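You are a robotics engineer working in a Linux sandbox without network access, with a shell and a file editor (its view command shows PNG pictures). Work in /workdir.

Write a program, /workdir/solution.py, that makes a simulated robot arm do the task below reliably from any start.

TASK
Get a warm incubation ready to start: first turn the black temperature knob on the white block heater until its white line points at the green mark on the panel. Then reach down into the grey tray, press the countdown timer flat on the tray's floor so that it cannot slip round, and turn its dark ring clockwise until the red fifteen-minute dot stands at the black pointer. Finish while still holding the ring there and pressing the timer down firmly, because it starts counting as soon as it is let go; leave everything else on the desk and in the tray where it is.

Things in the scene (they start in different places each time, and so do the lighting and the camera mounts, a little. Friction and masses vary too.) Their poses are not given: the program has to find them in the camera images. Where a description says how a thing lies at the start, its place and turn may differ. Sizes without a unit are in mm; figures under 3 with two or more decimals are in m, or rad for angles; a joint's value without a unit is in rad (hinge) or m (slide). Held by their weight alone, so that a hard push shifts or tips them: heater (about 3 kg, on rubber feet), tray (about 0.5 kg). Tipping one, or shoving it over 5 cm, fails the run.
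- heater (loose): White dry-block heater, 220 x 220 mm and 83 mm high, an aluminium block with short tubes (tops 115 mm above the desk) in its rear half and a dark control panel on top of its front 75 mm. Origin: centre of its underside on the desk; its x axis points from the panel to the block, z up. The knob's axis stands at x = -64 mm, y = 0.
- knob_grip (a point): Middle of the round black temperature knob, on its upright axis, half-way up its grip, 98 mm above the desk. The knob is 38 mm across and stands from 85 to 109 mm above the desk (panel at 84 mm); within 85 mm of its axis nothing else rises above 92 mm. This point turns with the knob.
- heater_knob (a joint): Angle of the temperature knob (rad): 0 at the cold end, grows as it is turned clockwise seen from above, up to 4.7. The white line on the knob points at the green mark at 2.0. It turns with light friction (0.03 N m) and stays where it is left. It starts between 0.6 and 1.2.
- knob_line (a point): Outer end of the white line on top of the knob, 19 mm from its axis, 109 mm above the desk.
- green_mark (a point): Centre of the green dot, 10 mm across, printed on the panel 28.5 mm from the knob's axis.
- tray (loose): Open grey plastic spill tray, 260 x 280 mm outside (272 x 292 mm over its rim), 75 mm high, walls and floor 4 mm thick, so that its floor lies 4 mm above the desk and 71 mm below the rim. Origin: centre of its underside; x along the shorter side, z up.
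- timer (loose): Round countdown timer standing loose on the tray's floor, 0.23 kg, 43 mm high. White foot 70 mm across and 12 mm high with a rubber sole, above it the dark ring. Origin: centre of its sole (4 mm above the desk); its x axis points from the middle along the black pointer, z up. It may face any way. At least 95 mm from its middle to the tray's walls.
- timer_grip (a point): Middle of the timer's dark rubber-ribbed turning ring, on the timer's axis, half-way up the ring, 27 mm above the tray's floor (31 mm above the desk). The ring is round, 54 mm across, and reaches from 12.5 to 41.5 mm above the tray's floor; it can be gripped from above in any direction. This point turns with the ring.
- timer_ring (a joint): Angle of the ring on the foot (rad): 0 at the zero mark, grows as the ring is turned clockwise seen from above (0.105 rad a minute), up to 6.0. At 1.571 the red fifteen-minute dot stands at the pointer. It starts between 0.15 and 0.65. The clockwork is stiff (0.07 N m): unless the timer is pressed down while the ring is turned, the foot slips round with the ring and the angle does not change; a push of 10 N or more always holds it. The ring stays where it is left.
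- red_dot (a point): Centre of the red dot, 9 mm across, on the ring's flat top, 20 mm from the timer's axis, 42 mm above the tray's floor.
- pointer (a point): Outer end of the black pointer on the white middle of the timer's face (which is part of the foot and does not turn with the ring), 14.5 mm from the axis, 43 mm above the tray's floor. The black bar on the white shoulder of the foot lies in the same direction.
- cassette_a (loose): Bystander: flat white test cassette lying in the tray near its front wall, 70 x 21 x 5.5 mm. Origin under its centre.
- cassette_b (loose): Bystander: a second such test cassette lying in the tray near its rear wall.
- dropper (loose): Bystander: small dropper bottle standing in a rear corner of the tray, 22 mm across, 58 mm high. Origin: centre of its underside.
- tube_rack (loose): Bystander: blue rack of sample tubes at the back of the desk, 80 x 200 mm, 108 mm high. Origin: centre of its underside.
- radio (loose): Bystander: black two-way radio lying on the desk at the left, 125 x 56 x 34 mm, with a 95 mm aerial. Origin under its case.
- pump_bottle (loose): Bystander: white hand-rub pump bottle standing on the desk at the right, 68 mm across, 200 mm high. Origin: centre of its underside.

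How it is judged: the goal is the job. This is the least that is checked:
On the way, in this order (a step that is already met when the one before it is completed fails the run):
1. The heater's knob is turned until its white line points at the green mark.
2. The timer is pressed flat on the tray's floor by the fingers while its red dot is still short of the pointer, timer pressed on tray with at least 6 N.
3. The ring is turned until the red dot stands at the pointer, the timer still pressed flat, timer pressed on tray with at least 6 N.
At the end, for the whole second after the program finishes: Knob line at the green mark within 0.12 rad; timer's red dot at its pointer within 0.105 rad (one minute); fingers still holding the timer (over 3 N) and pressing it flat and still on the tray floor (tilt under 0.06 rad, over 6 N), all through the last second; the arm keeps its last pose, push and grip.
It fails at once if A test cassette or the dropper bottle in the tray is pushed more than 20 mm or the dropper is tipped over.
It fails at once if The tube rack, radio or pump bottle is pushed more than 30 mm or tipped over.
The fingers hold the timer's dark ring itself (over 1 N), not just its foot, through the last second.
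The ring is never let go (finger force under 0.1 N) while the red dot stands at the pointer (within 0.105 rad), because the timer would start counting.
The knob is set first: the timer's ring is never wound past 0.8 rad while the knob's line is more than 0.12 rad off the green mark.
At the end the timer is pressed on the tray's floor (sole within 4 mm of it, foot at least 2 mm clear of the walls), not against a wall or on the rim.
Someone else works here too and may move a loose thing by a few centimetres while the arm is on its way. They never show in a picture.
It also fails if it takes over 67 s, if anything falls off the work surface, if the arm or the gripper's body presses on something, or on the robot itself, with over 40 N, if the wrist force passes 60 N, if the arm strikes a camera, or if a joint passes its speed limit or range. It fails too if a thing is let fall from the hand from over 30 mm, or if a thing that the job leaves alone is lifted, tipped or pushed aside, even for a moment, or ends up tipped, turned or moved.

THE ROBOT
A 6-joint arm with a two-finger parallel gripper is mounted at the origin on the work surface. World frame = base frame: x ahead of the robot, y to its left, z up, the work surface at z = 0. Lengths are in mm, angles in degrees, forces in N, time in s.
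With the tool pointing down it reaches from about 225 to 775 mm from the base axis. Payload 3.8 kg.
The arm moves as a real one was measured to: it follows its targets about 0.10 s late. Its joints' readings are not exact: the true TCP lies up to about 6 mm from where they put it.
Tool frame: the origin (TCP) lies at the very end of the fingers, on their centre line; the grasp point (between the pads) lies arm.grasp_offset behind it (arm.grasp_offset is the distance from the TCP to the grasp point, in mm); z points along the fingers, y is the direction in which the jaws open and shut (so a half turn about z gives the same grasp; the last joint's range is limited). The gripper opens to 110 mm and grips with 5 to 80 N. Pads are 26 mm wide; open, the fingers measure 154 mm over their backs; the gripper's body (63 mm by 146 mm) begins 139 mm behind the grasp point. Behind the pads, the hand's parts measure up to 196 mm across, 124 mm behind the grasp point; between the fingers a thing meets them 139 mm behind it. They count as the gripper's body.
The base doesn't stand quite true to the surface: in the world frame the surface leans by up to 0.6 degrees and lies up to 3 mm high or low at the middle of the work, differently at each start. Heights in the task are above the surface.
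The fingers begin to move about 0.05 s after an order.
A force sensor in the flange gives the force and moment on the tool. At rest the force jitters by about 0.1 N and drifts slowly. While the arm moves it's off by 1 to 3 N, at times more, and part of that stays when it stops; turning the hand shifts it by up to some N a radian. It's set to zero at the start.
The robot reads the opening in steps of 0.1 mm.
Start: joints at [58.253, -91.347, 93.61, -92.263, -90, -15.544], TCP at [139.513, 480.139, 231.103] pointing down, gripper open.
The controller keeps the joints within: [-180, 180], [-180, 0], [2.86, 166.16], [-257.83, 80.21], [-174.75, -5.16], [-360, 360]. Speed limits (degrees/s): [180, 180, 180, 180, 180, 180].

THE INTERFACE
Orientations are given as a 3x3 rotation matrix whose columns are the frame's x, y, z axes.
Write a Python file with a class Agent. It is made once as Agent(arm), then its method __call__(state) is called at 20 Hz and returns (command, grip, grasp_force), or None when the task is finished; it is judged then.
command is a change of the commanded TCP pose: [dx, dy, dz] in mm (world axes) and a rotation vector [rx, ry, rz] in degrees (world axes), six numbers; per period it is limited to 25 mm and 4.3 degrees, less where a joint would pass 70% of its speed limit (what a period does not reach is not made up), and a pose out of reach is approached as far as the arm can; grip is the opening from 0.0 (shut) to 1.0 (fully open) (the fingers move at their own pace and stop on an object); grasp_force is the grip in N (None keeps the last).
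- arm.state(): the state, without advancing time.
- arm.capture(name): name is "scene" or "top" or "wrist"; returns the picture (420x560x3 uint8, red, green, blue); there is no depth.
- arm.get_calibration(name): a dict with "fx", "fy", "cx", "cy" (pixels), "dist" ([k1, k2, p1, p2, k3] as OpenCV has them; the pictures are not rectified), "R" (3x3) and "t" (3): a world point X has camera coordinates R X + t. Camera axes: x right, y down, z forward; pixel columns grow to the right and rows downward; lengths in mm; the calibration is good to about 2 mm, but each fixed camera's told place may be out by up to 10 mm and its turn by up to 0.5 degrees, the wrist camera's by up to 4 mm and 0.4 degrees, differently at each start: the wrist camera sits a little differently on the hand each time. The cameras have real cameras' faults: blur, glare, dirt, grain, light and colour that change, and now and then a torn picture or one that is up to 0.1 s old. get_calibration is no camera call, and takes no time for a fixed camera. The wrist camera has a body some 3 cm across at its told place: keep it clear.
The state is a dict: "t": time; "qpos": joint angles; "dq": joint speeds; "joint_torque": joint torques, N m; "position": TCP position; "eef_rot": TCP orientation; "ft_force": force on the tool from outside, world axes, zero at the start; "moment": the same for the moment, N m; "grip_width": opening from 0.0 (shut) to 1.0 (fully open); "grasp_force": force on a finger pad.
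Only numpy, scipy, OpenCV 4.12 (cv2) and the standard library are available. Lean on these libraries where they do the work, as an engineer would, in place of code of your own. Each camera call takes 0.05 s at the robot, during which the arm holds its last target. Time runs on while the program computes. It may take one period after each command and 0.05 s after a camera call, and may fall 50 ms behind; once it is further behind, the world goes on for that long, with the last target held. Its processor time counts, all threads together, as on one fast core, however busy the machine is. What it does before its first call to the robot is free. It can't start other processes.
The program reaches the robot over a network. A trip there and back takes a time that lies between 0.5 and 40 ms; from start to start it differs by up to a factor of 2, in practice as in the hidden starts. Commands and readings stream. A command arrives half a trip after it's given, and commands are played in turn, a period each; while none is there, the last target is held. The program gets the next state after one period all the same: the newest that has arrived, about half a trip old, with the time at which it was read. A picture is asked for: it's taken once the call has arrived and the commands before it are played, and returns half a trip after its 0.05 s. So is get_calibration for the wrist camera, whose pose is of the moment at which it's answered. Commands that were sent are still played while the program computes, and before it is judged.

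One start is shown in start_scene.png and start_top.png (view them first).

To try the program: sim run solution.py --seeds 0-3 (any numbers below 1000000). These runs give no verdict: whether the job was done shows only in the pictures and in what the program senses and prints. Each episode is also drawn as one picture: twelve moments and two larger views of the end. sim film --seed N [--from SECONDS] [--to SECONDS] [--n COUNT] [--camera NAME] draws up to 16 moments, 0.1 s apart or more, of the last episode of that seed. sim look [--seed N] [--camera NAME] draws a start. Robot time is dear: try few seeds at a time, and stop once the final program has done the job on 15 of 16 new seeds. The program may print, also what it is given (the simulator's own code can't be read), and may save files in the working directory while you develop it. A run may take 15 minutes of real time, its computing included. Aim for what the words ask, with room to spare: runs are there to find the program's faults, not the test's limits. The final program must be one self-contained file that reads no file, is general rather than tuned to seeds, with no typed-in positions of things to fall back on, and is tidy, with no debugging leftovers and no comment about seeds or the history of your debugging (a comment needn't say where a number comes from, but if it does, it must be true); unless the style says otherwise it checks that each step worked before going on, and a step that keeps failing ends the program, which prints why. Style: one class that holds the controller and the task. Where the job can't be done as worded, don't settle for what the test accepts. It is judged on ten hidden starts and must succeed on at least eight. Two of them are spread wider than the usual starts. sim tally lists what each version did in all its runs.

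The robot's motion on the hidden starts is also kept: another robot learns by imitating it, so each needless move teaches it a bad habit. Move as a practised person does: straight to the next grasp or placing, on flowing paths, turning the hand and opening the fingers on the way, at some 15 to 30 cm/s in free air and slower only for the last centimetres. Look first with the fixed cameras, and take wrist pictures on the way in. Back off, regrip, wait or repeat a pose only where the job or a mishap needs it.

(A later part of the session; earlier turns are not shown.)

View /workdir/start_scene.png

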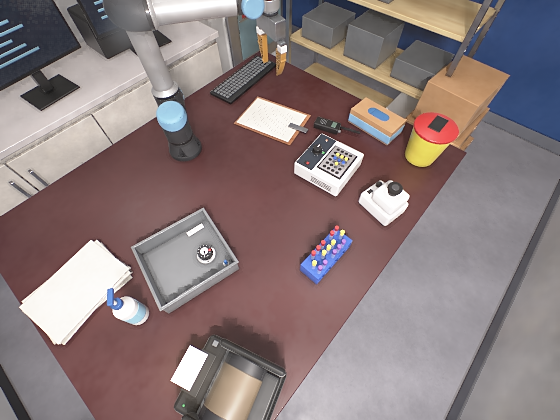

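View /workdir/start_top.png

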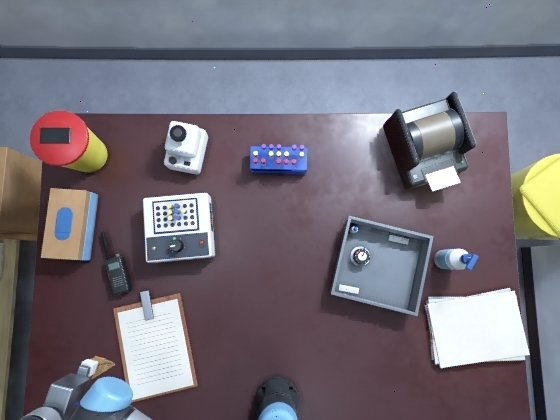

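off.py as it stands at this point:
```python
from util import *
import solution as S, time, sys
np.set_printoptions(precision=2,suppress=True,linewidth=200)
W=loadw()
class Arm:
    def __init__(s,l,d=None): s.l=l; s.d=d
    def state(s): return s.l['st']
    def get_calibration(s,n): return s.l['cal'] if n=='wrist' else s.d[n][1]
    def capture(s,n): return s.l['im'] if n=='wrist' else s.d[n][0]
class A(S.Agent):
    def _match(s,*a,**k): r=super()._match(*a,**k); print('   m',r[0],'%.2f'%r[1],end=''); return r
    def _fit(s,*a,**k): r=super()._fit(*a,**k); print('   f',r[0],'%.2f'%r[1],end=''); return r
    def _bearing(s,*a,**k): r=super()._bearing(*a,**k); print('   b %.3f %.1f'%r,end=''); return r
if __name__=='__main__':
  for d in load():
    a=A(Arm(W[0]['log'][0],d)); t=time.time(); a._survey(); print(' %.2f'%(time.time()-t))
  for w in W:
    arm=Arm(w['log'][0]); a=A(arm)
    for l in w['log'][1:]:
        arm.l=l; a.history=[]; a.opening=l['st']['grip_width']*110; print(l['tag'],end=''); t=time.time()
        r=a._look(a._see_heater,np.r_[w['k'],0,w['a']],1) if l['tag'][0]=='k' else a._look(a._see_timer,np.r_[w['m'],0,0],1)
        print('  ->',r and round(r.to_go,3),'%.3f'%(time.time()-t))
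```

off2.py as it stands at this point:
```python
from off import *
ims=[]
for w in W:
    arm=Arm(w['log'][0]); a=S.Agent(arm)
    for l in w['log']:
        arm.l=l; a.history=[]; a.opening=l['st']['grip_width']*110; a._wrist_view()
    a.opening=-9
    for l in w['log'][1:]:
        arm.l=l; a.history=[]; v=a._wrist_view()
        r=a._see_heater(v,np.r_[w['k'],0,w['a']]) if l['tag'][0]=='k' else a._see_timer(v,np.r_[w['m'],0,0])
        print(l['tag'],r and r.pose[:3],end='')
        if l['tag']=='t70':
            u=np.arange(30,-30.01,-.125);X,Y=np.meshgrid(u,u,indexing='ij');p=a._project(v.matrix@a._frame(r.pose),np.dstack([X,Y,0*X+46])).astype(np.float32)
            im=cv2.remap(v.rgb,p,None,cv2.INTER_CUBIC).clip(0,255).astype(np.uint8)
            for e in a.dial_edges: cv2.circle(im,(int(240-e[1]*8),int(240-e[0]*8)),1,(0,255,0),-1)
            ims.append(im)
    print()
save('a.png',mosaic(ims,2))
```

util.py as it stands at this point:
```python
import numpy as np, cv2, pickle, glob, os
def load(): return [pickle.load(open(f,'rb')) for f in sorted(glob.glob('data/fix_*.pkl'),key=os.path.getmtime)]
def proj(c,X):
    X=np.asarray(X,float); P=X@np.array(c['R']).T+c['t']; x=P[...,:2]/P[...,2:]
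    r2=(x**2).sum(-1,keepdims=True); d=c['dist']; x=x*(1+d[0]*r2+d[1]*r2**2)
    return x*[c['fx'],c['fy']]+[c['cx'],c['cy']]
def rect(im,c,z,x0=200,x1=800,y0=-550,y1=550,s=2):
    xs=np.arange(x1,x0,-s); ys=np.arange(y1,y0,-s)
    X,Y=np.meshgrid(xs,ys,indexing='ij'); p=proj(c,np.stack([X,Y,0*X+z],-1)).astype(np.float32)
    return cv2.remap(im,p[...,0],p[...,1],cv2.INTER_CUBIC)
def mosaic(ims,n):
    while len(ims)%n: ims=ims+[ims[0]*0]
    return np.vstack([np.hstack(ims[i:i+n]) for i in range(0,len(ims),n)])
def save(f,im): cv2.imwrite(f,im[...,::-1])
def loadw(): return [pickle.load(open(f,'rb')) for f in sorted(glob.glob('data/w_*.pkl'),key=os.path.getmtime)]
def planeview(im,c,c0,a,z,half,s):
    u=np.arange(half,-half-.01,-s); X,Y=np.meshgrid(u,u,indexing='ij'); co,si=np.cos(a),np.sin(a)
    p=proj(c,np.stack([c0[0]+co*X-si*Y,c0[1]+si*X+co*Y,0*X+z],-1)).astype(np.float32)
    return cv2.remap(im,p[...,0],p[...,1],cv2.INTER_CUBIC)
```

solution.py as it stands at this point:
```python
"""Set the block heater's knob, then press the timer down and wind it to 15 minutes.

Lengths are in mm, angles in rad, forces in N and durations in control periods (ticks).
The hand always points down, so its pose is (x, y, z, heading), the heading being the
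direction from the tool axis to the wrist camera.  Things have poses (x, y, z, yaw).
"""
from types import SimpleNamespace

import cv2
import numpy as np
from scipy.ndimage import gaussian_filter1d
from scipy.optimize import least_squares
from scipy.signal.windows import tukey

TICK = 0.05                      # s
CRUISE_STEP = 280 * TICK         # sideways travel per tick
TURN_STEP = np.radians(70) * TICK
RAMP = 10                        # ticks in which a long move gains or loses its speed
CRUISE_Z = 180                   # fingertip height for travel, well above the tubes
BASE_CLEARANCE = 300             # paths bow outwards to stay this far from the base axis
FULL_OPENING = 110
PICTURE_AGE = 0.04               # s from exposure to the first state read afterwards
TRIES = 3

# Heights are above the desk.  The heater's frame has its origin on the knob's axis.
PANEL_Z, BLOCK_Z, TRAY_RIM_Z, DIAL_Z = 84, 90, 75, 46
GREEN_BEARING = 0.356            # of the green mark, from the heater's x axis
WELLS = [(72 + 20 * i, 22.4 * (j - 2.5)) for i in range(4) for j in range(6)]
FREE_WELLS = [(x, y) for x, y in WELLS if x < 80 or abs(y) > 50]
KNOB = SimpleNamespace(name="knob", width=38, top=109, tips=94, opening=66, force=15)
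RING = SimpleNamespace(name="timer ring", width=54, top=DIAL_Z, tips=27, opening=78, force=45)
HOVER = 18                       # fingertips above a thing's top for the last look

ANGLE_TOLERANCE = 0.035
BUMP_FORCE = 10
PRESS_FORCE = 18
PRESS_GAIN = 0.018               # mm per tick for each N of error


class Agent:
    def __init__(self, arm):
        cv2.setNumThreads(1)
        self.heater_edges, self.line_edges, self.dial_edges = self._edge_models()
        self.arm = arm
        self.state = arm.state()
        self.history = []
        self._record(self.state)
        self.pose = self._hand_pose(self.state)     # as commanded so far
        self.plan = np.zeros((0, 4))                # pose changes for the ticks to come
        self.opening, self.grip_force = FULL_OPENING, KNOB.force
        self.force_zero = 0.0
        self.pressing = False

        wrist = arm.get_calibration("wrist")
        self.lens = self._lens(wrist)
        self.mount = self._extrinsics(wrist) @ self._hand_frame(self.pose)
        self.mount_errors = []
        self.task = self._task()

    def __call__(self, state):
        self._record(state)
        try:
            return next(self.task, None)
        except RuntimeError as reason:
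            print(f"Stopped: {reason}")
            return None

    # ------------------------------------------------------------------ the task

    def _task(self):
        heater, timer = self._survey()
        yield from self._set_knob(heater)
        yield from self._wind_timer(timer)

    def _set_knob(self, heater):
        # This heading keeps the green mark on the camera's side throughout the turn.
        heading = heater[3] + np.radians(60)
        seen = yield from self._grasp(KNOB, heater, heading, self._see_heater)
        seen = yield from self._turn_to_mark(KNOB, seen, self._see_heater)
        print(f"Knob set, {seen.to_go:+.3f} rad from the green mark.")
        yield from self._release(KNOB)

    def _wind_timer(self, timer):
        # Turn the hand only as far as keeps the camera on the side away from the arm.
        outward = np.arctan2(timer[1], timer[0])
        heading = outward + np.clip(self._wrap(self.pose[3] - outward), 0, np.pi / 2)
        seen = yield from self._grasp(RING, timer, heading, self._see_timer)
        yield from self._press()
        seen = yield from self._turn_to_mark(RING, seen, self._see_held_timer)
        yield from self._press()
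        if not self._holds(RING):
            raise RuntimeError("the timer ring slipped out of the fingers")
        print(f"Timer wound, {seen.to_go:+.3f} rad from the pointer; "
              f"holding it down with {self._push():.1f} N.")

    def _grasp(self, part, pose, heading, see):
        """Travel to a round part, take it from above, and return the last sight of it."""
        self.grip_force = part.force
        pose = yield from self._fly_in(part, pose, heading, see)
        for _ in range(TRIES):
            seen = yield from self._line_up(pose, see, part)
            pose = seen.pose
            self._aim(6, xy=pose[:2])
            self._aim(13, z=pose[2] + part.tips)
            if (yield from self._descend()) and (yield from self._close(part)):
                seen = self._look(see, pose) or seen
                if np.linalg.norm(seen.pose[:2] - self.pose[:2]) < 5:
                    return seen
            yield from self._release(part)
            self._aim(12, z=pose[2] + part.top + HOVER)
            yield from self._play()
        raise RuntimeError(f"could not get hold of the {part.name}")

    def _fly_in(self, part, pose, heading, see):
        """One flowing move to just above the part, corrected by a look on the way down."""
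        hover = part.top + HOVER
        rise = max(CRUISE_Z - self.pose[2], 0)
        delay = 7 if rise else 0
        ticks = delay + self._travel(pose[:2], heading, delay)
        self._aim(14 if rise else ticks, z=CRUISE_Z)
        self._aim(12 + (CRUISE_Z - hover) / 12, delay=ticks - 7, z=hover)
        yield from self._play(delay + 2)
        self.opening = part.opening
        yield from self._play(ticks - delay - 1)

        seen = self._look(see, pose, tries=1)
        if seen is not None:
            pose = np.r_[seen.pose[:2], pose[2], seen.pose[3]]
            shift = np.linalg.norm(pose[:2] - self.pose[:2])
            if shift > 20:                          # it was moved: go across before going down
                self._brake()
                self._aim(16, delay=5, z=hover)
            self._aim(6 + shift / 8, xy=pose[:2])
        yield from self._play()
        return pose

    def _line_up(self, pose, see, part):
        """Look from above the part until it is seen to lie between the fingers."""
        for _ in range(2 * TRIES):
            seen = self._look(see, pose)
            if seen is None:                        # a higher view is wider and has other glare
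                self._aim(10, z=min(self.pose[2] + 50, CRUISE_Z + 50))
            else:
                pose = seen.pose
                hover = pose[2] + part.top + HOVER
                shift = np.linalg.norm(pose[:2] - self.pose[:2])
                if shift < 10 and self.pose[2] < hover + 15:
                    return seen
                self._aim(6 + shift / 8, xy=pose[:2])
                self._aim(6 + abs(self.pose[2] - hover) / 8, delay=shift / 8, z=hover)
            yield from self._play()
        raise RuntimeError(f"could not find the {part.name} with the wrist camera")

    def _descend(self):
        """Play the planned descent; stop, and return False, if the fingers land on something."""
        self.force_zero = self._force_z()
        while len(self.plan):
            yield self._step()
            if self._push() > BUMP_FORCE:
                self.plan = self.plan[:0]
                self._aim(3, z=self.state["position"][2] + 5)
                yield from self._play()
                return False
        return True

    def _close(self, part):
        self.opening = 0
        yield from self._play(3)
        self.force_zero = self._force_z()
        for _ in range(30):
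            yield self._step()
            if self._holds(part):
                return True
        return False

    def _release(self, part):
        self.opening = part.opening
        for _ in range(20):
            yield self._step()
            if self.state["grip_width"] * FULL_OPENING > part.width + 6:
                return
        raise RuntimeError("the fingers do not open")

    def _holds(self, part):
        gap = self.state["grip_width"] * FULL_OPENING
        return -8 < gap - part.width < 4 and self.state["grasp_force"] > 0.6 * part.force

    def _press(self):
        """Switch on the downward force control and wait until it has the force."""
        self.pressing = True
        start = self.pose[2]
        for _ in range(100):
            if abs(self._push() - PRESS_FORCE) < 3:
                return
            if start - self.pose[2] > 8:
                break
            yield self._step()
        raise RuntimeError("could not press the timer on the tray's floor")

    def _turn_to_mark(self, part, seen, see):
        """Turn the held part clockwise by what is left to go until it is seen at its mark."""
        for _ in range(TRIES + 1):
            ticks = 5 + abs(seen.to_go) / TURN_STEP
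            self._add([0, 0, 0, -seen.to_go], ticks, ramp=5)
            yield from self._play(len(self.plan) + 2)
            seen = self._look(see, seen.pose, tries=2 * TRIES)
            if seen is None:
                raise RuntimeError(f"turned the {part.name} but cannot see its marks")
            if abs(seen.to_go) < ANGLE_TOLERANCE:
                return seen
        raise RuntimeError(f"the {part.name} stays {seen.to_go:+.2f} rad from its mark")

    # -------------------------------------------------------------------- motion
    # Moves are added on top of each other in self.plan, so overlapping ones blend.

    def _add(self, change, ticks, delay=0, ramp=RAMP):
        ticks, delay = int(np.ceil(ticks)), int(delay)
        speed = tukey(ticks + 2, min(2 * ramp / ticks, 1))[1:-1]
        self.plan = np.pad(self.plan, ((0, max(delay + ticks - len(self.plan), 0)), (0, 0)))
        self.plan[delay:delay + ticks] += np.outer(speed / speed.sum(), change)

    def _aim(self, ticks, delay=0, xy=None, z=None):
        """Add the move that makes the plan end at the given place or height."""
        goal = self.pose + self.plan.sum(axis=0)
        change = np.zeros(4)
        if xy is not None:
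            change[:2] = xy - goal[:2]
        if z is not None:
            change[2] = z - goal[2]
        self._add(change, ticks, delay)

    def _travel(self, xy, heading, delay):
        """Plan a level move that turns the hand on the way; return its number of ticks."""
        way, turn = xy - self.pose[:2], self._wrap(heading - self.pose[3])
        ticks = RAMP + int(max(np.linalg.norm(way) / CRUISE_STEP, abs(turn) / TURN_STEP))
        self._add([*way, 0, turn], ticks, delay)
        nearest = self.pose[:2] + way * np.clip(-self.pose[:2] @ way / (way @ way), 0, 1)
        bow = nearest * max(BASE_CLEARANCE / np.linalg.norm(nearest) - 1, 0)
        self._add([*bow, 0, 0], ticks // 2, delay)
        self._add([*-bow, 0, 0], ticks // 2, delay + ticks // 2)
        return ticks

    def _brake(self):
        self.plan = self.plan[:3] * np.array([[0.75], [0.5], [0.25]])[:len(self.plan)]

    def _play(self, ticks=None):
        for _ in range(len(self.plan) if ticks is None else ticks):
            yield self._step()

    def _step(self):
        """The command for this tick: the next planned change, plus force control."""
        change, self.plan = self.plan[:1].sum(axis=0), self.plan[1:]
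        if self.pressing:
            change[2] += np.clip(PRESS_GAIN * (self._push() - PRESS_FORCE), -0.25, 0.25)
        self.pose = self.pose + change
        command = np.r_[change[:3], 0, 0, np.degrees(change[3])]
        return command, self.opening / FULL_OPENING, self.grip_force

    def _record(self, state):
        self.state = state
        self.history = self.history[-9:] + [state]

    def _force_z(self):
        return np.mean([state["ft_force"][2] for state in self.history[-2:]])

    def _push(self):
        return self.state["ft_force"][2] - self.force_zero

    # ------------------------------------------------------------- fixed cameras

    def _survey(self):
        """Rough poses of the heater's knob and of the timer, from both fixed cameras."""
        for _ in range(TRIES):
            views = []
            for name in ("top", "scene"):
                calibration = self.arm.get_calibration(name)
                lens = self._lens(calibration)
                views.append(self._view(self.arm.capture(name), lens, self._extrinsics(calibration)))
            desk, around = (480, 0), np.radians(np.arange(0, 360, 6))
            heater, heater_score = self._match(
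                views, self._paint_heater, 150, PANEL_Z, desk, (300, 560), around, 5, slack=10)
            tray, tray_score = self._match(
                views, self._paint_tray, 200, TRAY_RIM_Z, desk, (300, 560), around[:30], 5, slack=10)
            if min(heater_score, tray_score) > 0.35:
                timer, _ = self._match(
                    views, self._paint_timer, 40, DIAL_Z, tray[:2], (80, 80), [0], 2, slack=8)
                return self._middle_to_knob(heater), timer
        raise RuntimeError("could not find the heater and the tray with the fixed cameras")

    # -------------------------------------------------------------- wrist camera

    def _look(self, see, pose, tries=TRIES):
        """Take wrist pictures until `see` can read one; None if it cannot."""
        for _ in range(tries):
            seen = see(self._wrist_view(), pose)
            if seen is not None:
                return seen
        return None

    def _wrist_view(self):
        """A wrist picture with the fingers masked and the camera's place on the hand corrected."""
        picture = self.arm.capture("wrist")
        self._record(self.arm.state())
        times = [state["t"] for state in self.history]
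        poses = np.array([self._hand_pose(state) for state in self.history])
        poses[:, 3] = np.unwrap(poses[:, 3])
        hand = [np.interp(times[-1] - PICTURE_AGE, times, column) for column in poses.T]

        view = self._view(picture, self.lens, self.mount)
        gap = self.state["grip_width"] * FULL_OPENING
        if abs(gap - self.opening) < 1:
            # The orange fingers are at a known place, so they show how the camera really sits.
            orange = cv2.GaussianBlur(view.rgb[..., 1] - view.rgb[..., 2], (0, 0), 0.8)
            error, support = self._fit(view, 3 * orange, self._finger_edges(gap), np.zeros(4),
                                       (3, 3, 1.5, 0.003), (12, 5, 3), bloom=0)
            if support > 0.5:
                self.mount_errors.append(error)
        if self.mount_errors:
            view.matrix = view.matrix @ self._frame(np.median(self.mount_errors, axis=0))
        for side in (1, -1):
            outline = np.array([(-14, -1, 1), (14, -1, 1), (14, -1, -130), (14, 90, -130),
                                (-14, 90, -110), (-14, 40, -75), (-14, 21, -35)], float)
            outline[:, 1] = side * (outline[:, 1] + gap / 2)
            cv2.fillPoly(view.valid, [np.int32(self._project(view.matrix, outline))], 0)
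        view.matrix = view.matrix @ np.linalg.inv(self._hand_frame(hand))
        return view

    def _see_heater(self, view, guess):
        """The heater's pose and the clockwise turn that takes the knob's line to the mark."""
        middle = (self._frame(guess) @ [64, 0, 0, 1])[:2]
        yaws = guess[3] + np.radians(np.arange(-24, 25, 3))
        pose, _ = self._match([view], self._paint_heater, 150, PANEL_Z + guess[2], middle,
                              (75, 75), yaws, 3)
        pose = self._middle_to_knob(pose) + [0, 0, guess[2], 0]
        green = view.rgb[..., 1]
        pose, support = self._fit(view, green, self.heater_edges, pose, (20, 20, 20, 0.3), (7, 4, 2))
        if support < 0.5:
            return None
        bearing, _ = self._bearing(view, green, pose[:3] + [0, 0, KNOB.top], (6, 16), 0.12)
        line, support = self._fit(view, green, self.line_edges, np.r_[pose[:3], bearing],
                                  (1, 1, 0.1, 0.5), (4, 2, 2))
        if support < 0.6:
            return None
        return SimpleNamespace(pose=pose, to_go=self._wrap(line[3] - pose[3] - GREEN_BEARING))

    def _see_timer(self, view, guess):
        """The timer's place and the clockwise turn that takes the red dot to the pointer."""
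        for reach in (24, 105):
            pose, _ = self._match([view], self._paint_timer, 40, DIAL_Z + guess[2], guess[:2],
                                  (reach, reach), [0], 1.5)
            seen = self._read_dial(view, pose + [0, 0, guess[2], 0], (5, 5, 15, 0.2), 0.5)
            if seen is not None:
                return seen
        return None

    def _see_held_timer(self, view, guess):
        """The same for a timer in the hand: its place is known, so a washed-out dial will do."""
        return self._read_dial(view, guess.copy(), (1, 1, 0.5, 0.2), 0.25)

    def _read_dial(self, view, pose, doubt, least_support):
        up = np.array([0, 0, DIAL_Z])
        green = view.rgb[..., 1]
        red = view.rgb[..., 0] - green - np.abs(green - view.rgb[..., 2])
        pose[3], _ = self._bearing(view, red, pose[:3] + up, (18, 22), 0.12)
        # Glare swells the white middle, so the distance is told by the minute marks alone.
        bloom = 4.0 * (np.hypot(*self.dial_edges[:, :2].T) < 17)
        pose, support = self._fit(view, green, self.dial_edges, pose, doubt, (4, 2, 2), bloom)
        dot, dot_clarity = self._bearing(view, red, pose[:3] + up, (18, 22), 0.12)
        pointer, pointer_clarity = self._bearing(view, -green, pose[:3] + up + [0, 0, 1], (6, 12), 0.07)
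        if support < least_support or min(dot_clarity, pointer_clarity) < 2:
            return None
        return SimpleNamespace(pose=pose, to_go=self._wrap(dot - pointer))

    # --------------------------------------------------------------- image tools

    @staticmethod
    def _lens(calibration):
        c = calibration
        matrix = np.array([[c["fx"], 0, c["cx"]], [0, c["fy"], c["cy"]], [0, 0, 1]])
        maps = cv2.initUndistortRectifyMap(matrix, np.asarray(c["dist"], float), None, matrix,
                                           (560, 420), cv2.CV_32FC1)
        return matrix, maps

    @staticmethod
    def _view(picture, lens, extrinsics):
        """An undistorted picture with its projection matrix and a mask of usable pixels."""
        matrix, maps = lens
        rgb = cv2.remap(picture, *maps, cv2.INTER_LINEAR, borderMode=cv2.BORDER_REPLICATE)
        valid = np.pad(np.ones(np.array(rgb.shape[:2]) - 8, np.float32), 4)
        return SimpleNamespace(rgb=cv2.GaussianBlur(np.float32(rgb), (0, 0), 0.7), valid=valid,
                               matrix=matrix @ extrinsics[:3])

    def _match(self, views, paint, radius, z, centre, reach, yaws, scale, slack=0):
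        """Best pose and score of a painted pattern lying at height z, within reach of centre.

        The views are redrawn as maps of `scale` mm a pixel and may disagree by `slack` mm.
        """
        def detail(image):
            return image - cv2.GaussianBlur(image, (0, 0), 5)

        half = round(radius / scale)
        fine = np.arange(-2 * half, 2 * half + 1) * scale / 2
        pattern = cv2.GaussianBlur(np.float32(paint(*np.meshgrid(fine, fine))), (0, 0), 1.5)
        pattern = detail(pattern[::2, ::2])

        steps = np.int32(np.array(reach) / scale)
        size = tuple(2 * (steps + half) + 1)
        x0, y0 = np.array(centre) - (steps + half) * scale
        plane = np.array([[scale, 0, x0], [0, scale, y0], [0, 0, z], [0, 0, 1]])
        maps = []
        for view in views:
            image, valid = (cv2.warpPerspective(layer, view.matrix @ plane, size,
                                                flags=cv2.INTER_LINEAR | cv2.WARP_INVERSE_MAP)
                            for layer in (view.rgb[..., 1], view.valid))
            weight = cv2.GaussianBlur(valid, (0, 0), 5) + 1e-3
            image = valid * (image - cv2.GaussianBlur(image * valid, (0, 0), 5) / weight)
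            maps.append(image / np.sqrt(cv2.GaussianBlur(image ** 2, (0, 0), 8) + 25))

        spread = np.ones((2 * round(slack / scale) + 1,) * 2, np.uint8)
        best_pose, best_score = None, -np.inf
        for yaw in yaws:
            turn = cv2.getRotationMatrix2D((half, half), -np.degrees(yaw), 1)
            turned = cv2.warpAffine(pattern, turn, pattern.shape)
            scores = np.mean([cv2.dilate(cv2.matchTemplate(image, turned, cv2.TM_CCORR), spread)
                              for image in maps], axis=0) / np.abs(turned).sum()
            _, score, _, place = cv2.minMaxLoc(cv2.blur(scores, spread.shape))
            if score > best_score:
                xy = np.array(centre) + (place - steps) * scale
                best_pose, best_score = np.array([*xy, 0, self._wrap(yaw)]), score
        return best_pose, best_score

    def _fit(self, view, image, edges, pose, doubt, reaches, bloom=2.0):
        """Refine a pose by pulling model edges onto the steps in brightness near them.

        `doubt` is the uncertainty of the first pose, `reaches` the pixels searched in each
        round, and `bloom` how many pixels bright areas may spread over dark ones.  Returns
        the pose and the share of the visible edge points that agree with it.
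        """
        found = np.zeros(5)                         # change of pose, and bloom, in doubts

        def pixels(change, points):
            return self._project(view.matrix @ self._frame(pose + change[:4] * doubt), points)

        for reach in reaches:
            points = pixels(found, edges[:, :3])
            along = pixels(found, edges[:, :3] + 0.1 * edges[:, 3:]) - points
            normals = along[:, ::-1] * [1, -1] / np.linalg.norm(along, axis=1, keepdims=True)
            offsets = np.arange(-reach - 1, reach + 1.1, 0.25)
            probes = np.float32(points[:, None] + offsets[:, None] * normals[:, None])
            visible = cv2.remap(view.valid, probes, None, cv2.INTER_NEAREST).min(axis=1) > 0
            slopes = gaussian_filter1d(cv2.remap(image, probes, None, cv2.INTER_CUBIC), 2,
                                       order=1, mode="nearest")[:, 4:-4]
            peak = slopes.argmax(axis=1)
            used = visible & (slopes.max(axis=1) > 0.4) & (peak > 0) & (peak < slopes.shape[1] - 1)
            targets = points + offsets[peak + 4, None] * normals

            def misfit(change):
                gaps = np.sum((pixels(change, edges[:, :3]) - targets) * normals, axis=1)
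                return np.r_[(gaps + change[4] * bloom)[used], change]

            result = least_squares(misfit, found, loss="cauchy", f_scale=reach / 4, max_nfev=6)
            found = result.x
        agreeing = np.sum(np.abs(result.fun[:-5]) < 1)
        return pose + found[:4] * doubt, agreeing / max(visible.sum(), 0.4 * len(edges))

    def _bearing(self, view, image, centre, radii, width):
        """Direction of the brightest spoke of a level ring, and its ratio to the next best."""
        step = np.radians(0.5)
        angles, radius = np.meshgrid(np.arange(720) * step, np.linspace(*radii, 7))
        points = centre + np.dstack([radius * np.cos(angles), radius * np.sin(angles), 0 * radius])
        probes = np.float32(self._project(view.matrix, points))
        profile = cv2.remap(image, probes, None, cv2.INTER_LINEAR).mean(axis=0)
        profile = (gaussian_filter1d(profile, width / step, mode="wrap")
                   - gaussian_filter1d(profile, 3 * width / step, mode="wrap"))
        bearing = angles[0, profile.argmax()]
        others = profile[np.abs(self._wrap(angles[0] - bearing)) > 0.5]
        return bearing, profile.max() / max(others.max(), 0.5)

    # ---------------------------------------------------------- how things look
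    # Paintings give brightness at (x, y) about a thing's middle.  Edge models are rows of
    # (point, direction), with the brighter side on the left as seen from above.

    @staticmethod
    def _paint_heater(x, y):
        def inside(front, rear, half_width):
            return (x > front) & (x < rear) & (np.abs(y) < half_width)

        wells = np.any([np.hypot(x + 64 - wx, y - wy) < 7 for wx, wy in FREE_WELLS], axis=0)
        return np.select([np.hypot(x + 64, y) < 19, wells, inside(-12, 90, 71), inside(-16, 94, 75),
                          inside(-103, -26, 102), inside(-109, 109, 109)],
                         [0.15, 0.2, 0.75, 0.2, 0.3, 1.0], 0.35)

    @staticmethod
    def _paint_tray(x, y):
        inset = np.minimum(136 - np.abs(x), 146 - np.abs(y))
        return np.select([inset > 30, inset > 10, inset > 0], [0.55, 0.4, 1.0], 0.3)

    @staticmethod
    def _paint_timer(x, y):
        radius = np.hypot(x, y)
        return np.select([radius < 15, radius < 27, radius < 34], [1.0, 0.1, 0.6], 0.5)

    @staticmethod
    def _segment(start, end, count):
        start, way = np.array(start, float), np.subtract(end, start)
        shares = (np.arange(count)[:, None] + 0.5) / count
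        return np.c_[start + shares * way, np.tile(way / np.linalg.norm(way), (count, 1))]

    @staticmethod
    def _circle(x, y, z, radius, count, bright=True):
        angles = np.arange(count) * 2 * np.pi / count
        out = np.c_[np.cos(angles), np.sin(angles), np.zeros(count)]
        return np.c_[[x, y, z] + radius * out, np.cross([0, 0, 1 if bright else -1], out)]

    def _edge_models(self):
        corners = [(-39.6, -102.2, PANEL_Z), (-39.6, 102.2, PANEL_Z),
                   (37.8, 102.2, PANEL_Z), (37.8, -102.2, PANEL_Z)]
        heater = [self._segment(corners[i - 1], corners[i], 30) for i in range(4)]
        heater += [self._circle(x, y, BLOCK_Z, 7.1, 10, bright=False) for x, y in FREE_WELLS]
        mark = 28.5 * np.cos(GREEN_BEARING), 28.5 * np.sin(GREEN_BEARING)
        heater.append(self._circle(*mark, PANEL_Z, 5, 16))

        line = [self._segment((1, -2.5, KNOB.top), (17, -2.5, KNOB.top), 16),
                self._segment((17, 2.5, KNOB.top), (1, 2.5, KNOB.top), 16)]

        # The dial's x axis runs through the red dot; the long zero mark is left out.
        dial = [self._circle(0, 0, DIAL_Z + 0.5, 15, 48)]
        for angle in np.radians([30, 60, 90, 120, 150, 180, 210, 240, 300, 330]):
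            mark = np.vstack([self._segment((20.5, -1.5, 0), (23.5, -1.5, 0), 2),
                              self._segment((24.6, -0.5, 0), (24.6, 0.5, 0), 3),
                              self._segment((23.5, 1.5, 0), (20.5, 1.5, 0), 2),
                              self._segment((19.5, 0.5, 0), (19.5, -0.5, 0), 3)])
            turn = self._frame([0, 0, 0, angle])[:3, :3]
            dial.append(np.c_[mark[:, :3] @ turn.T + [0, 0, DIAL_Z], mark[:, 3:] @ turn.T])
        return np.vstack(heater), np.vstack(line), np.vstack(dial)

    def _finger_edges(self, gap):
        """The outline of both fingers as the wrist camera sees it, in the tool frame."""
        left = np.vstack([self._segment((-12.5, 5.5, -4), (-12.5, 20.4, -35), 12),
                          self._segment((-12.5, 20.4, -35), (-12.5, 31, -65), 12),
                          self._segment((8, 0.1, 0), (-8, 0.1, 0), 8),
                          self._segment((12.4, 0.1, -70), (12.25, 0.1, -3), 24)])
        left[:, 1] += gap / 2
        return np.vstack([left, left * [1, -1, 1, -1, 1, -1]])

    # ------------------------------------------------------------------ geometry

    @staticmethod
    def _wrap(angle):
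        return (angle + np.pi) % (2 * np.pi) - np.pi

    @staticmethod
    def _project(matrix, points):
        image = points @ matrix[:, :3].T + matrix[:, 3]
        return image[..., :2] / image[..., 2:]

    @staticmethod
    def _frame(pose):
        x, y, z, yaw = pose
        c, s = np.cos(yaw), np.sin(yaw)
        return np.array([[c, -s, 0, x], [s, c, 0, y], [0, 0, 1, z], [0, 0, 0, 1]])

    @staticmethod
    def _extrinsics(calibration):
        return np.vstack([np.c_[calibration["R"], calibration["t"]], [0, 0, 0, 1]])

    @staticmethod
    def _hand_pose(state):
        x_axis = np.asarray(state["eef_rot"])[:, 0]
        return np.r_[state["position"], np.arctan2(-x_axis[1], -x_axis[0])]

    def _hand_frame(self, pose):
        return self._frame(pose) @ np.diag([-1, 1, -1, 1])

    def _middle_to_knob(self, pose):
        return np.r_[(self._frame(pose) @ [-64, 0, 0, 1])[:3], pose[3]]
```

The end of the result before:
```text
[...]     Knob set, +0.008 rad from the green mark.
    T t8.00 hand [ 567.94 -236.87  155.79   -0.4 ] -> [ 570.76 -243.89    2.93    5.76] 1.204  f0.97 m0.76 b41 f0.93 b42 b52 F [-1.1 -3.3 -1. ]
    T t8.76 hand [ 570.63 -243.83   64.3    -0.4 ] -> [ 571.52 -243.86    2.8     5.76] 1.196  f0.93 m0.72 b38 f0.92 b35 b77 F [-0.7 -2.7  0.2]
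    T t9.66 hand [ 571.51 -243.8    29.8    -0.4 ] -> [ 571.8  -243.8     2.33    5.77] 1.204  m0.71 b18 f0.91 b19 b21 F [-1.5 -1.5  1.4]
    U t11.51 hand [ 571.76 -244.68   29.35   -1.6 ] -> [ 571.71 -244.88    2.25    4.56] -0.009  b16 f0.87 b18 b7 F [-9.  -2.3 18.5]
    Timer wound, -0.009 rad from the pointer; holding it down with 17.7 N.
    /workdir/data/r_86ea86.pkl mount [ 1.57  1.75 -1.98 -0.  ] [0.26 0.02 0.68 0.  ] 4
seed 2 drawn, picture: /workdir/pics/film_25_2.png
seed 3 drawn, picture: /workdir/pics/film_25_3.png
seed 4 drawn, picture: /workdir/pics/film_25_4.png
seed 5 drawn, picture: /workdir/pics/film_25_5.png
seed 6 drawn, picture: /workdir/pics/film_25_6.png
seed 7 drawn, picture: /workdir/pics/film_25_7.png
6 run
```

```bash
cd /workdir; sed -i 's/(24.6, -0.5, 0), (24.6, 0.5, 0)/(24.8, -0.5, 0), (24.8, 0.5, 0)/; s/(19.5, 0.5, 0), (19.5, -0.5, 0)/(19.7, 0.5, 0), (19.7, -0.5, 0)/; s/ANGLE_TOLERANCE = 0.035/ANGLE_TOLERANCE = 0.04/' solution.py
cat > off4.py <<'E'
from off import *
for d in load():
  for kill in ('top','scene'):
    e=dict(d); e[kill]=(d[kill][0]*0+200,d[kill][1]); a=A(Arm(W[0]['log'][0],e)); S.TRIES=1
    try: a._survey()
    except RuntimeError: print(' FAIL',end='')
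    print()
E
python3 off4.py; python3 off2.py
sh mkdev.sh 0
cat dev.py > devA.py; cat >> devA.py <<'E'
B2=Agent
class Agent(B2):
    def _survey(s):
        h,t=super()._survey(); return h+[30,-35,0,.15],t+[-30,30,0,0]
E
cat dev.py > devB.py; cat >> devB.py <<'E'
B2=Agent
class Agent(B2):
    n=0
    def _survey(s):
        h,t=super()._survey(); return h+[-25,25,0,-.15],t+[20,-20,0,0]
    def _look(s,see,pose,tries=3):
        if tries==1: return None
        return super()._look(see,pose,tries)
    def _close(s,part):
        ok=yield from super()._close(part); s.n+=1
        return ok and s.n%2==0
E
sim run devA.py --seeds 8-9; sim run devB.py --seeds 10
```

```text
   m [ 575.   -255.      0.     -0.42] 0.51   m [440.   140.     0.     3.04] 0.41   m [494. 156.   0.   0.] 0.35
   m [ 585.   -260.      0.     -0.42] 0.54   m [455.   135.     0.     3.04] 0.41   m [505. 147.   0.   0.] 0.48
   m [565. 285.   0.   0.] 0.47   m [ 595.  -275.     0.     0.1] 0.42   m [ 613. -325.    0.    0.] 0.39
   m [555. 300.   0.   0.] 0.53   m [ 585.  -260.     0.     0.1] 0.49   m [ 597. -306.    0.    0.] 0.42
   m [ 605.   -305.      0.     -0.63] 0.49   m [500.   185.     0.     3.04] 0.33 FAIL
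   m [ 615.   -305.      0.     -0.63] 0.52   m [520.   175.     0.     3.04] 0.39   m [528. 221.   0.   0.] 0.45
   m [515.  190.    0.    0.1] 0.41   m [ 500.   -330.      0.      3.04] 0.43   m [ 500. -294.    0.    0.] 0.36
   m [515.  190.    0.    0.1] 0.50   m [ 495.   -335.      0.      3.04] 0.49   m [ 495. -299.    0.    0.] 0.46
   m [ 525.  -260.     0.     0.1] 0.43   m [585. 110.   0.   0.] 0.44   m [587. 100.   0.   0.] 0.32
   m [ 530.  -260.     0.     0.1] 0.49   m [590. 105.   0.   0.] 0.45   m [592.  95.   0.   0.] 0.47
   m [535.   200.     0.    -0.31] 0.37   m [ 435.   -105.      0.      2.72] 0.43   m [463. -93.   0.   0.] 0.34
   m [540.   205.     0.    -0.31] 0.46   m [435.   -95.     0.     2.72] 0.49   m [463. -85.   0.   0.] 0.45
   m [475.   280.     0.    -0.42] 0.38   m [ 545.   -190.      0.      0.42] 0.49   m [ 565. -234.    0.    0.] 0.36
   m [480.   270.     0.    -0.42] 0.50   m [ 550.   -200.      0.      0.42] 0.48   m [ 570. -238.    0.    0.] 0.46
   m [ 440.   -290.      0.     -0.21] 0.29   m [480.  180.    0.    0.1] 0.34 FAIL
   m [ 435.   -295.      0.     -0.21] 0.49   m [480.   170.     0.     0.21] 0.44   m [522. 210.   0.   0.] 0.46
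   m [ 535.   -185.      0.      0.31] 0.48   m [560.   150.     0.     2.93] 0.45   m [514.  90.   0.   0.] 0.35
   m [ 520.   -180.      0.      0.31] 0.55   m [550.   160.     0.     2.93] 0.46   m [500.  94.   0.   0.] 0.43
   m [605.   305.     0.     0.31] 0.33   m [ 575.   -290.      0.      2.93] 0.43 FAIL
   m [625.   300.     0.     0.31] 0.41   m [ 590.   -290.      0.      2.93] 0.48   m [ 658. -266.    0.    0.] 0.46
   m [ 575.   -225.      0.     -0.42] 0.45   m [520.   155.     0.     0.31] 0.40   m [474. 169.   0.   0.] 0.23
   m [ 570.   -230.      0.     -0.42] 0.50   m [520.   145.     0.     0.31] 0.47   m [458. 171.   0.   0.] 0.46
   m [ 490.  -320.     0.    -0.1] 0.40   m [415. 130.   0.   0.] 0.38   m [409. 190.   0.   0.] 0.33
   m [ 485.  -315.     0.    -0.1] 0.44   m [410. 140.   0.   0.] 0.48   m [406. 198.   0.   0.] 0.46
k200 [450.3  187.71  -2.12]k130 [450.56 188.03  -2.28]k130b [450.46 188.47  -2.09]t160 [ 491.79 -297.61   -2.27]t70 [ 492.43 -297.42   -2.18]t70b [ 492.9  -298.01   -0.96]
k200 [ 515.06 -242.78   -1.36]k130 [ 515.1  -242.46   -1.62]k130b [ 514.88 -242.28   -1.73]t160 [499.3  142.67   3.08]t70 [499.22 143.22   2.63]t70b [499.28 142.32   3.45]
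k200 [499.09 284.67   0.67]k130 [499.16 284.92   0.64]k130b [499.11 285.14   0.65]t160 [ 603.49 -329.72    0.96]t70 [ 604.56 -329.04    3.05]t70b [ 604.31 -330.14    3.14]
k200 [ 557.63 -274.82    1.55]k130 [ 558.01 -275.03    1.37]k130b [ 558.66 -274.7     1.34]t160 [522.98 216.24   2.14]t70 [523.86 216.38   4.16]t70b None
seed 8: ran (14.8 s, 0.48 s of it while the program computed)
  peaks (forces smoothed over 0.04 s; joint_speed as a share of its limit): {'wrist_N': 19.62, 'joint_speed': 0.37}
  printed:
    survey [ 464.13 -199.78    0.      0.31] [505.  93.   0.   0.]  m0.96 m0.86 m0.69
    H t3.62 hand [ 493.99 -234.59  161.14    1.51] -> [ 458.69 -199.     -1.2     0.29] 1.29  f0.88 m0.72 f0.99 b92 f1.00 F [ 0.9  0.5 -1.4]
    H t4.85 hand [ 458.65 -198.98  127.15    1.51] -> [ 458.28 -199.01    0.51    0.29] 1.288  f0.83 m0.72 f0.99 b63 f1.00 F [1.  0.6 0.2]
    H t5.82 hand [ 457.87 -199.01   94.44    1.51] -> [ 458.29 -198.97    0.44    0.29] 1.283  m0.54 f0.95 b6 f1.00 F [-3.9  0.9  2.3]
    H t7.38 hand [ 457.79 -198.95   94.42    0.23] -> [ 457.99 -199.55    0.41    0.29] 0.007  m0.57 f0.99 b10 f1.00 F [-6.7  4.7  3.4]
    Knob set, +0.007 rad from the green mark.
    T t9.65 hand [474.98 122.82 154.89   0.25] -> [500.71  95.25   3.13   0.77] 1.196  f0.91 m0.32 b62 f0.32 b37 b13 m0.66 b56 f0.95 b55 b47 F [-1.9  3.8 -1.4]
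    T t10.80 hand [500.55  95.24  64.59   0.25] -> [501.66  95.71   2.89   0.77] 1.204  f0.87 m0.61 b86 f0.93 b88 b67 F [-1.   4.2 -0.1]
    T t11.70 hand [501.63  95.76  29.88   0.25] -> [501.63  95.54   2.19   0.77] 1.213  m0.63 b84 f0.93 b89 b84 F [-1.7  3.7  0.6]
    U t13.50 hand [502.38  95.15  29.45  -0.96] -> [502.37  94.75   2.26   5.84] 0.0  b89 f0.87 b86 b13 F [-3.5  3.8 18.6]
    Timer wound, +0.000 rad from the pointer; holding it down with 18.2 N.
    /workdir/data/r_5c805b.pkl mount [ 2.55  2.13 -0.99  0.  ] [0.06 0.25 0.17 0.  ] 4
seed 9: ran (14.02 s, 0.44 s of it while the program computed)
  peaks (forces smoothed over 0.04 s; joint_speed as a share of its limit): {'wrist_N': 18.44, 'joint_speed': 0.36}
  printed:
    survey [554.13 280.22   0.     0.31] [ 653. -266.    0.    0.]  m0.69 m0.86 m0.84
    H t2.52 hand [583.95 245.27 161.17   1.51] -> [555.63 269.14  -2.99   0.36] 0.85  f0.90 m0.82 f0.99 b75 f1.00 F [ 0.2  0.4 -1.1]
    H t3.73 hand [555.58 269.14 127.15   1.51] -> [555.59 269.48  -0.91   0.36] 0.85  f0.89 m0.75 f0.99 b92 f1.00 F [-0.3  0.3 -0.3]
    H t4.74 hand [555.53 269.5   93.07   1.51] -> [555.51 269.41  -0.85   0.36] 0.847  m0.60 f0.98 b24 f1.00 F [-0.8 -0.1  0.7]
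    H t5.92 hand [555.57 269.48  93.09   0.67] -> [555.75 269.46  -0.79   0.36] 0.023  m0.59 f0.98 b38 f1.00 F [-1.9 -1.7 -0.4]
    Knob set, +0.023 rad from the green mark.
    T t8.86 hand [ 623.03 -235.86  155.84    0.66] -> [ 649.28 -275.07    1.12    4.61] 1.047  f0.95 m0.17 b1 f0.14 b1 b2 m0.75 b25 f0.98 b24 b50 F [ 0.3 -1.9 -2.4]
    T t9.96 hand [ 649.15 -274.97   64.51    0.66] -> [ 649.64 -275.02    3.34    4.61] 1.038  f0.91 m0.76 b21 f0.88 b21 b14 F [-0.6 -1.1 -0.9]
    T t10.87 hand [ 649.65 -275.02   30.34    0.66] -> [ 649.57 -274.74    3.4     4.61] 1.047  m0.71 b23 f0.94 b24 b11 F [-0.5 -1.5 -0. ]
    U t12.72 hand [ 650.15 -276.35   29.81   -0.38] -> [ 649.99 -276.08    2.95    3.56] 0.017  b25 f0.91 b24 b11 F [-7.4 -4.  17.3]
    Timer wound, +0.017 rad from the pointer; holding it down with 17.6 N.
    /workdir/data/r_9affcf.pkl mount [ 1.11 -1.   -0.97  0.01] [0.11 0.1  0.36 0.  ] 4
seed 8 drawn, picture: /workdir/pics/film_27_8.png
seed 9 drawn, picture: /workdir/pics/film_27_9.png
2 run
seed 10: ran (18.28 s, 0.66 s of it while the program computed)
  peaks (forces smoothed over 0.04 s; joint_speed as a share of its limit): {'wrist_N': 18.43, 'joint_speed': 0.36}
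  printed:
    survey [ 516.53 -203.97    0.     -0.42] [462. 172.   0.   0.]  m0.93 m0.83 m0.63
    H t3.88 hand [ 491.44 -178.92  127.39    0.48] -> [ 511.6  -215.79    1.9    -0.38] 1.183  f0.90 m0.64 f0.99 b3 f1.00 F [0.3 1.  0.6]
    H t4.67 hand [ 511.16 -215.08  128.72    0.48] -> [ 512.07 -215.7     2.44   -0.38] 1.215  f0.84 m0.81 f0.99 b19 f1.00 F [ 0.1  0.7 -0.5]
    H t6.42 hand [ 512.2  -215.78  129.      0.48] -> [ 511.92 -215.25    2.31   -0.37] 1.218  f0.86 m0.78 f0.99 b19 f1.00 F [ 0.2  1.2 -0.1]
    H t7.40 hand [ 512.01 -215.46   96.36    0.48] -> [ 512.07 -215.22    2.     -0.37] 1.201  m0.66 f0.98 b12 f1.00 F [ 1.7 -0.5 -0.4]
    H t8.90 hand [ 511.98 -215.64   96.37   -0.72] -> [ 512.21 -215.69    1.99   -0.37] 0.016  m0.62 f0.99 b23 f1.00 F [ 2.6 -2.4 -1.3]
    Knob set, +0.016 rad from the green mark.
    T t12.07 hand [481.86 151.99  64.45   0.31] -> [461.83 167.89   5.31   1.21] 1.274  f0.93 m0.59 b91 f0.95 b91 b62 F [ 1.   1.7 -0.2]
    T t12.63 hand [462.43 167.52  69.06   0.31] -> [461.04 168.18   5.01   1.21] 1.274  f0.93 m0.71 b96 f0.92 b96 b71 F [ 0.6  1.1 -0.1]
    T t14.28 hand [461.23 168.2   68.38   0.31] -> [461.38 168.23   5.35   1.21] 1.274  f0.93 m0.71 b98 f0.92 b98 b75 F [0.3 1.5 0.3]
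    T t15.18 hand [461.35 168.19  32.36   0.31] -> [461.02 168.03   3.62   1.21] 1.257  m0.69 b86 f0.94 b87 b16 F [-0.1  0.6  0.8]
    U t16.98 hand [461.91 167.93  32.02  -0.95] -> [462.27 167.21   6.     6.24] 0.035  b87 f0.91 b88 b60 F [-2.3 -2.7 18. ]
    Timer wound, +0.035 rad from the pointer; holding it down with 18.3 N.
    /workdir/data/r_774dd3.pkl mount [3.83 3.57 2.17 0.  ] [0.19 0.05 0.72 0.  ] 6
seed 10 drawn, picture: /workdir/pics/film_28_10.png
1 run
```

```bash
cd /workdir; python3 - <<'E'
s=open('solution.py').read()
def rep(a,b):
    global s
    assert s.count(a)==1,a
    s=s.replace(a,b)
rep("tray_score) > 0.35","tray_score) > 0.28")
rep("""        seen = yield from self._turn_to_mark(KNOB, seen, self._see_heater)
        print(f"Knob set, {seen.to_go:+.3f} rad from the green mark.")
        yield from self._release(KNOB)
""","""        heater = seen.pose
        seen = yield from self._turn_to_mark(KNOB, seen, self._see_heater)
        yield from self._release(KNOB)
        if seen is None:                            # unreadable while held: check from above
            yield from self._back_off(KNOB, heater)
            seen = yield from self._line_up(KNOB, heater, self._see_heater)
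            if abs(seen.to_go) > 2 * ANGLE_TOLERANCE:
                raise RuntimeError(f"the knob was left {seen.to_go:+.2f} rad from the green mark")
        print(f"Knob set, {seen.to_go:+.3f} rad from the green mark.")
""")
rep("""        yield from self._press()
        if not self._holds(RING):
""","""        yield from self._press()
        if seen is None:
            raise RuntimeError("wound the timer and am holding it down, but cannot read its dial")
        if not self._holds(RING):
""")
rep("self._line_up(pose, see, part)","self._line_up(part, pose, see)")
rep("def _line_up(self, pose, see, part)","def _line_up(self, part, pose, see)")
rep("""            self._aim(12, z=pose[2] + part.top + HOVER)
            yield from self._play()
        raise RuntimeError(f"could not get hold of the {part.name}")
""","""            yield from self._back_off(part, pose)
        raise RuntimeError(f"could not get hold of the {part.name}")
""")
rep("""    def _holds(self, part):""","""    def _back_off(self, part, pose):
        self._aim(12, z=pose[2] + part.top + HOVER)
        yield from self._play()

    def _holds(self, part):""")
rep("""        for _ in range(2 * TRIES):
            seen = self._look(see, pose)
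            if seen is None:                        # a higher view is wider and has other glare
                self._aim(10, z=min(self.pose[2] + 50, CRUISE_Z + 50))
            else:
""","""        other_headings = [0.5, -1.0, 0.5]
        for _ in range(3 * TRIES):
            seen = self._look(see, pose)
            if seen is None:                        # a higher, turned view is wider and has other glare
                if not other_headings:
                    break
                turn = other_headings.pop(0)
                self._add([0, 0, 50, turn], RAMP + abs(turn) / TURN_STEP)
            else:
""")
rep('''until it is seen at its mark."""''','''until it is seen at its mark.

        Returns the last sight of it, or None if the marks cannot be read after a turn.
        """''')
rep("""            if seen is None:
                raise RuntimeError(f"turned the {part.name} but cannot see its marks")
            if abs(seen.to_go) < ANGLE_TOLERANCE:
""","""            if seen is None or abs(seen.to_go) < ANGLE_TOLERANCE:
""")
rep("""        self._aim(14 if rise else ticks, z=CRUISE_Z)""","""        self._aim(14 if rise else ticks, z=CRUISE_Z)""")
open('solution.py','w').write(s)
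E
sh mkdev.sh 0
cat dev.py > devA.py; cat >> devA.py <<'E'
B2=Agent
class Agent(B2):
    n=0
    def _look(s,see,pose,tries=3):
        s.n+=1
        if s.n in (4,7,8): return None
        return super()._look(see,pose,tries)
E
sim run devA.py --seeds 11
python3 - <<'E'
from util import *
L=pickle.load(open('data/r_86ea86.pkl','rb'))['log'];v=np.linalg.norm(np.diff(L[:,1:4],axis=0),axis=1)/np.diff(L[:,0]);w=abs(np.degrees(np.diff(L[:,4])))/np.diff(L[:,0])
im=np.full((420,1250,3),255,np.uint8)
for y,c in((v,(255,0,0)),(w,(0,0,255)),(L[1:,3],(0,150,0)),(L[1:,15],(150,150,150))): cv2.polylines(im,[np.int32(np.c_[L[1:,0]*100,410-y])],False,c,1)
save('a.png',im)
E
```

View /workdir/a.png

```text
seed 11: ran (18.33 s, 0.5 s of it while the program computed)
  peaks (forces smoothed over 0.04 s; joint_speed as a share of its limit): {'wrist_N': 19.53, 'joint_speed': 0.37}
  printed:
    survey [ 421.35 -313.31    0.     -0.1 ] [407. 195.   0.   0.]  m0.83 m0.83 m0.75
    H t3.77 hand [ 421.23 -313.13  161.17    0.94] -> [ 428.01 -310.48   -4.71   -0.15] 1.047  f0.89 m0.82 f0.98 b36 f1.00 F [ 0.9  0.  -1.1]
    H t4.39 hand [ 427.9  -310.44  127.28    0.94] -> [ 428.1  -309.93   -3.33   -0.15] 1.044  f0.86 m0.74 f0.92 b33 f1.00 F [-0.5 -0.2  0.2]
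    H t5.42 hand [ 427.59 -309.59   90.56    0.94] -> [ 428.04 -309.84   -2.21   -0.15] 1.033  m0.62 f0.83 b5 f1.00 F [-6.3  3.6  5.6]
    H t7.47 hand [ 428.21 -310.08  124.19   -0.09] -> [ 427.54 -310.27   -3.04   -0.15] 0.015  f0.82 m0.66 f0.99 b22 f1.00 F [-1.3  0.6  0.5]
    Knob set, +0.015 rad from the green mark.
    T t10.32 hand [407.08 194.75 155.82   0.45] -> [419.23 197.    -2.45   4.92] 1.326  f0.88 m0.74 b35 f0.88 b48 b38 F [ 0.1  0.6 -1.8]
    T t13.38 hand [419.27 196.96 163.86  -0.05] -> [419.37 196.54  -0.21   4.93] 1.318  f0.80 m0.74 b24 f0.91 b27 b36 F [-1.2  0.9 -0.3]
    T t14.38 hand [419.22 196.48  64.33  -0.05] -> [419.37 197.31  -2.94   4.93] 1.309  f0.87 m0.69 b32 f0.92 b40 b69 F [-1.6  1.   0. ]
    T t15.28 hand [419.33 197.34  24.05  -0.05] -> [419.35 197.45  -3.29   4.93] 1.3  m0.68 b36 f0.92 b37 b75 F [-1.5  1.9  1.7]
    U t17.03 hand [419.96 197.14  23.72  -1.35] -> [419.89 196.76  -3.24   3.63] 0.026  b46 f0.92 b36 b11 F [-6.3 -1.2 18.8]
    Timer wound, +0.026 rad from the pointer; holding it down with 18.0 N.
    /workdir/data/r_6c3849.pkl mount [ 4.82 -0.78  0.43  0.01] [0.27 0.22 0.75 0.  ] 6
seed 11 drawn, picture: /workdir/pics/film_29_11.png
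1 run
```

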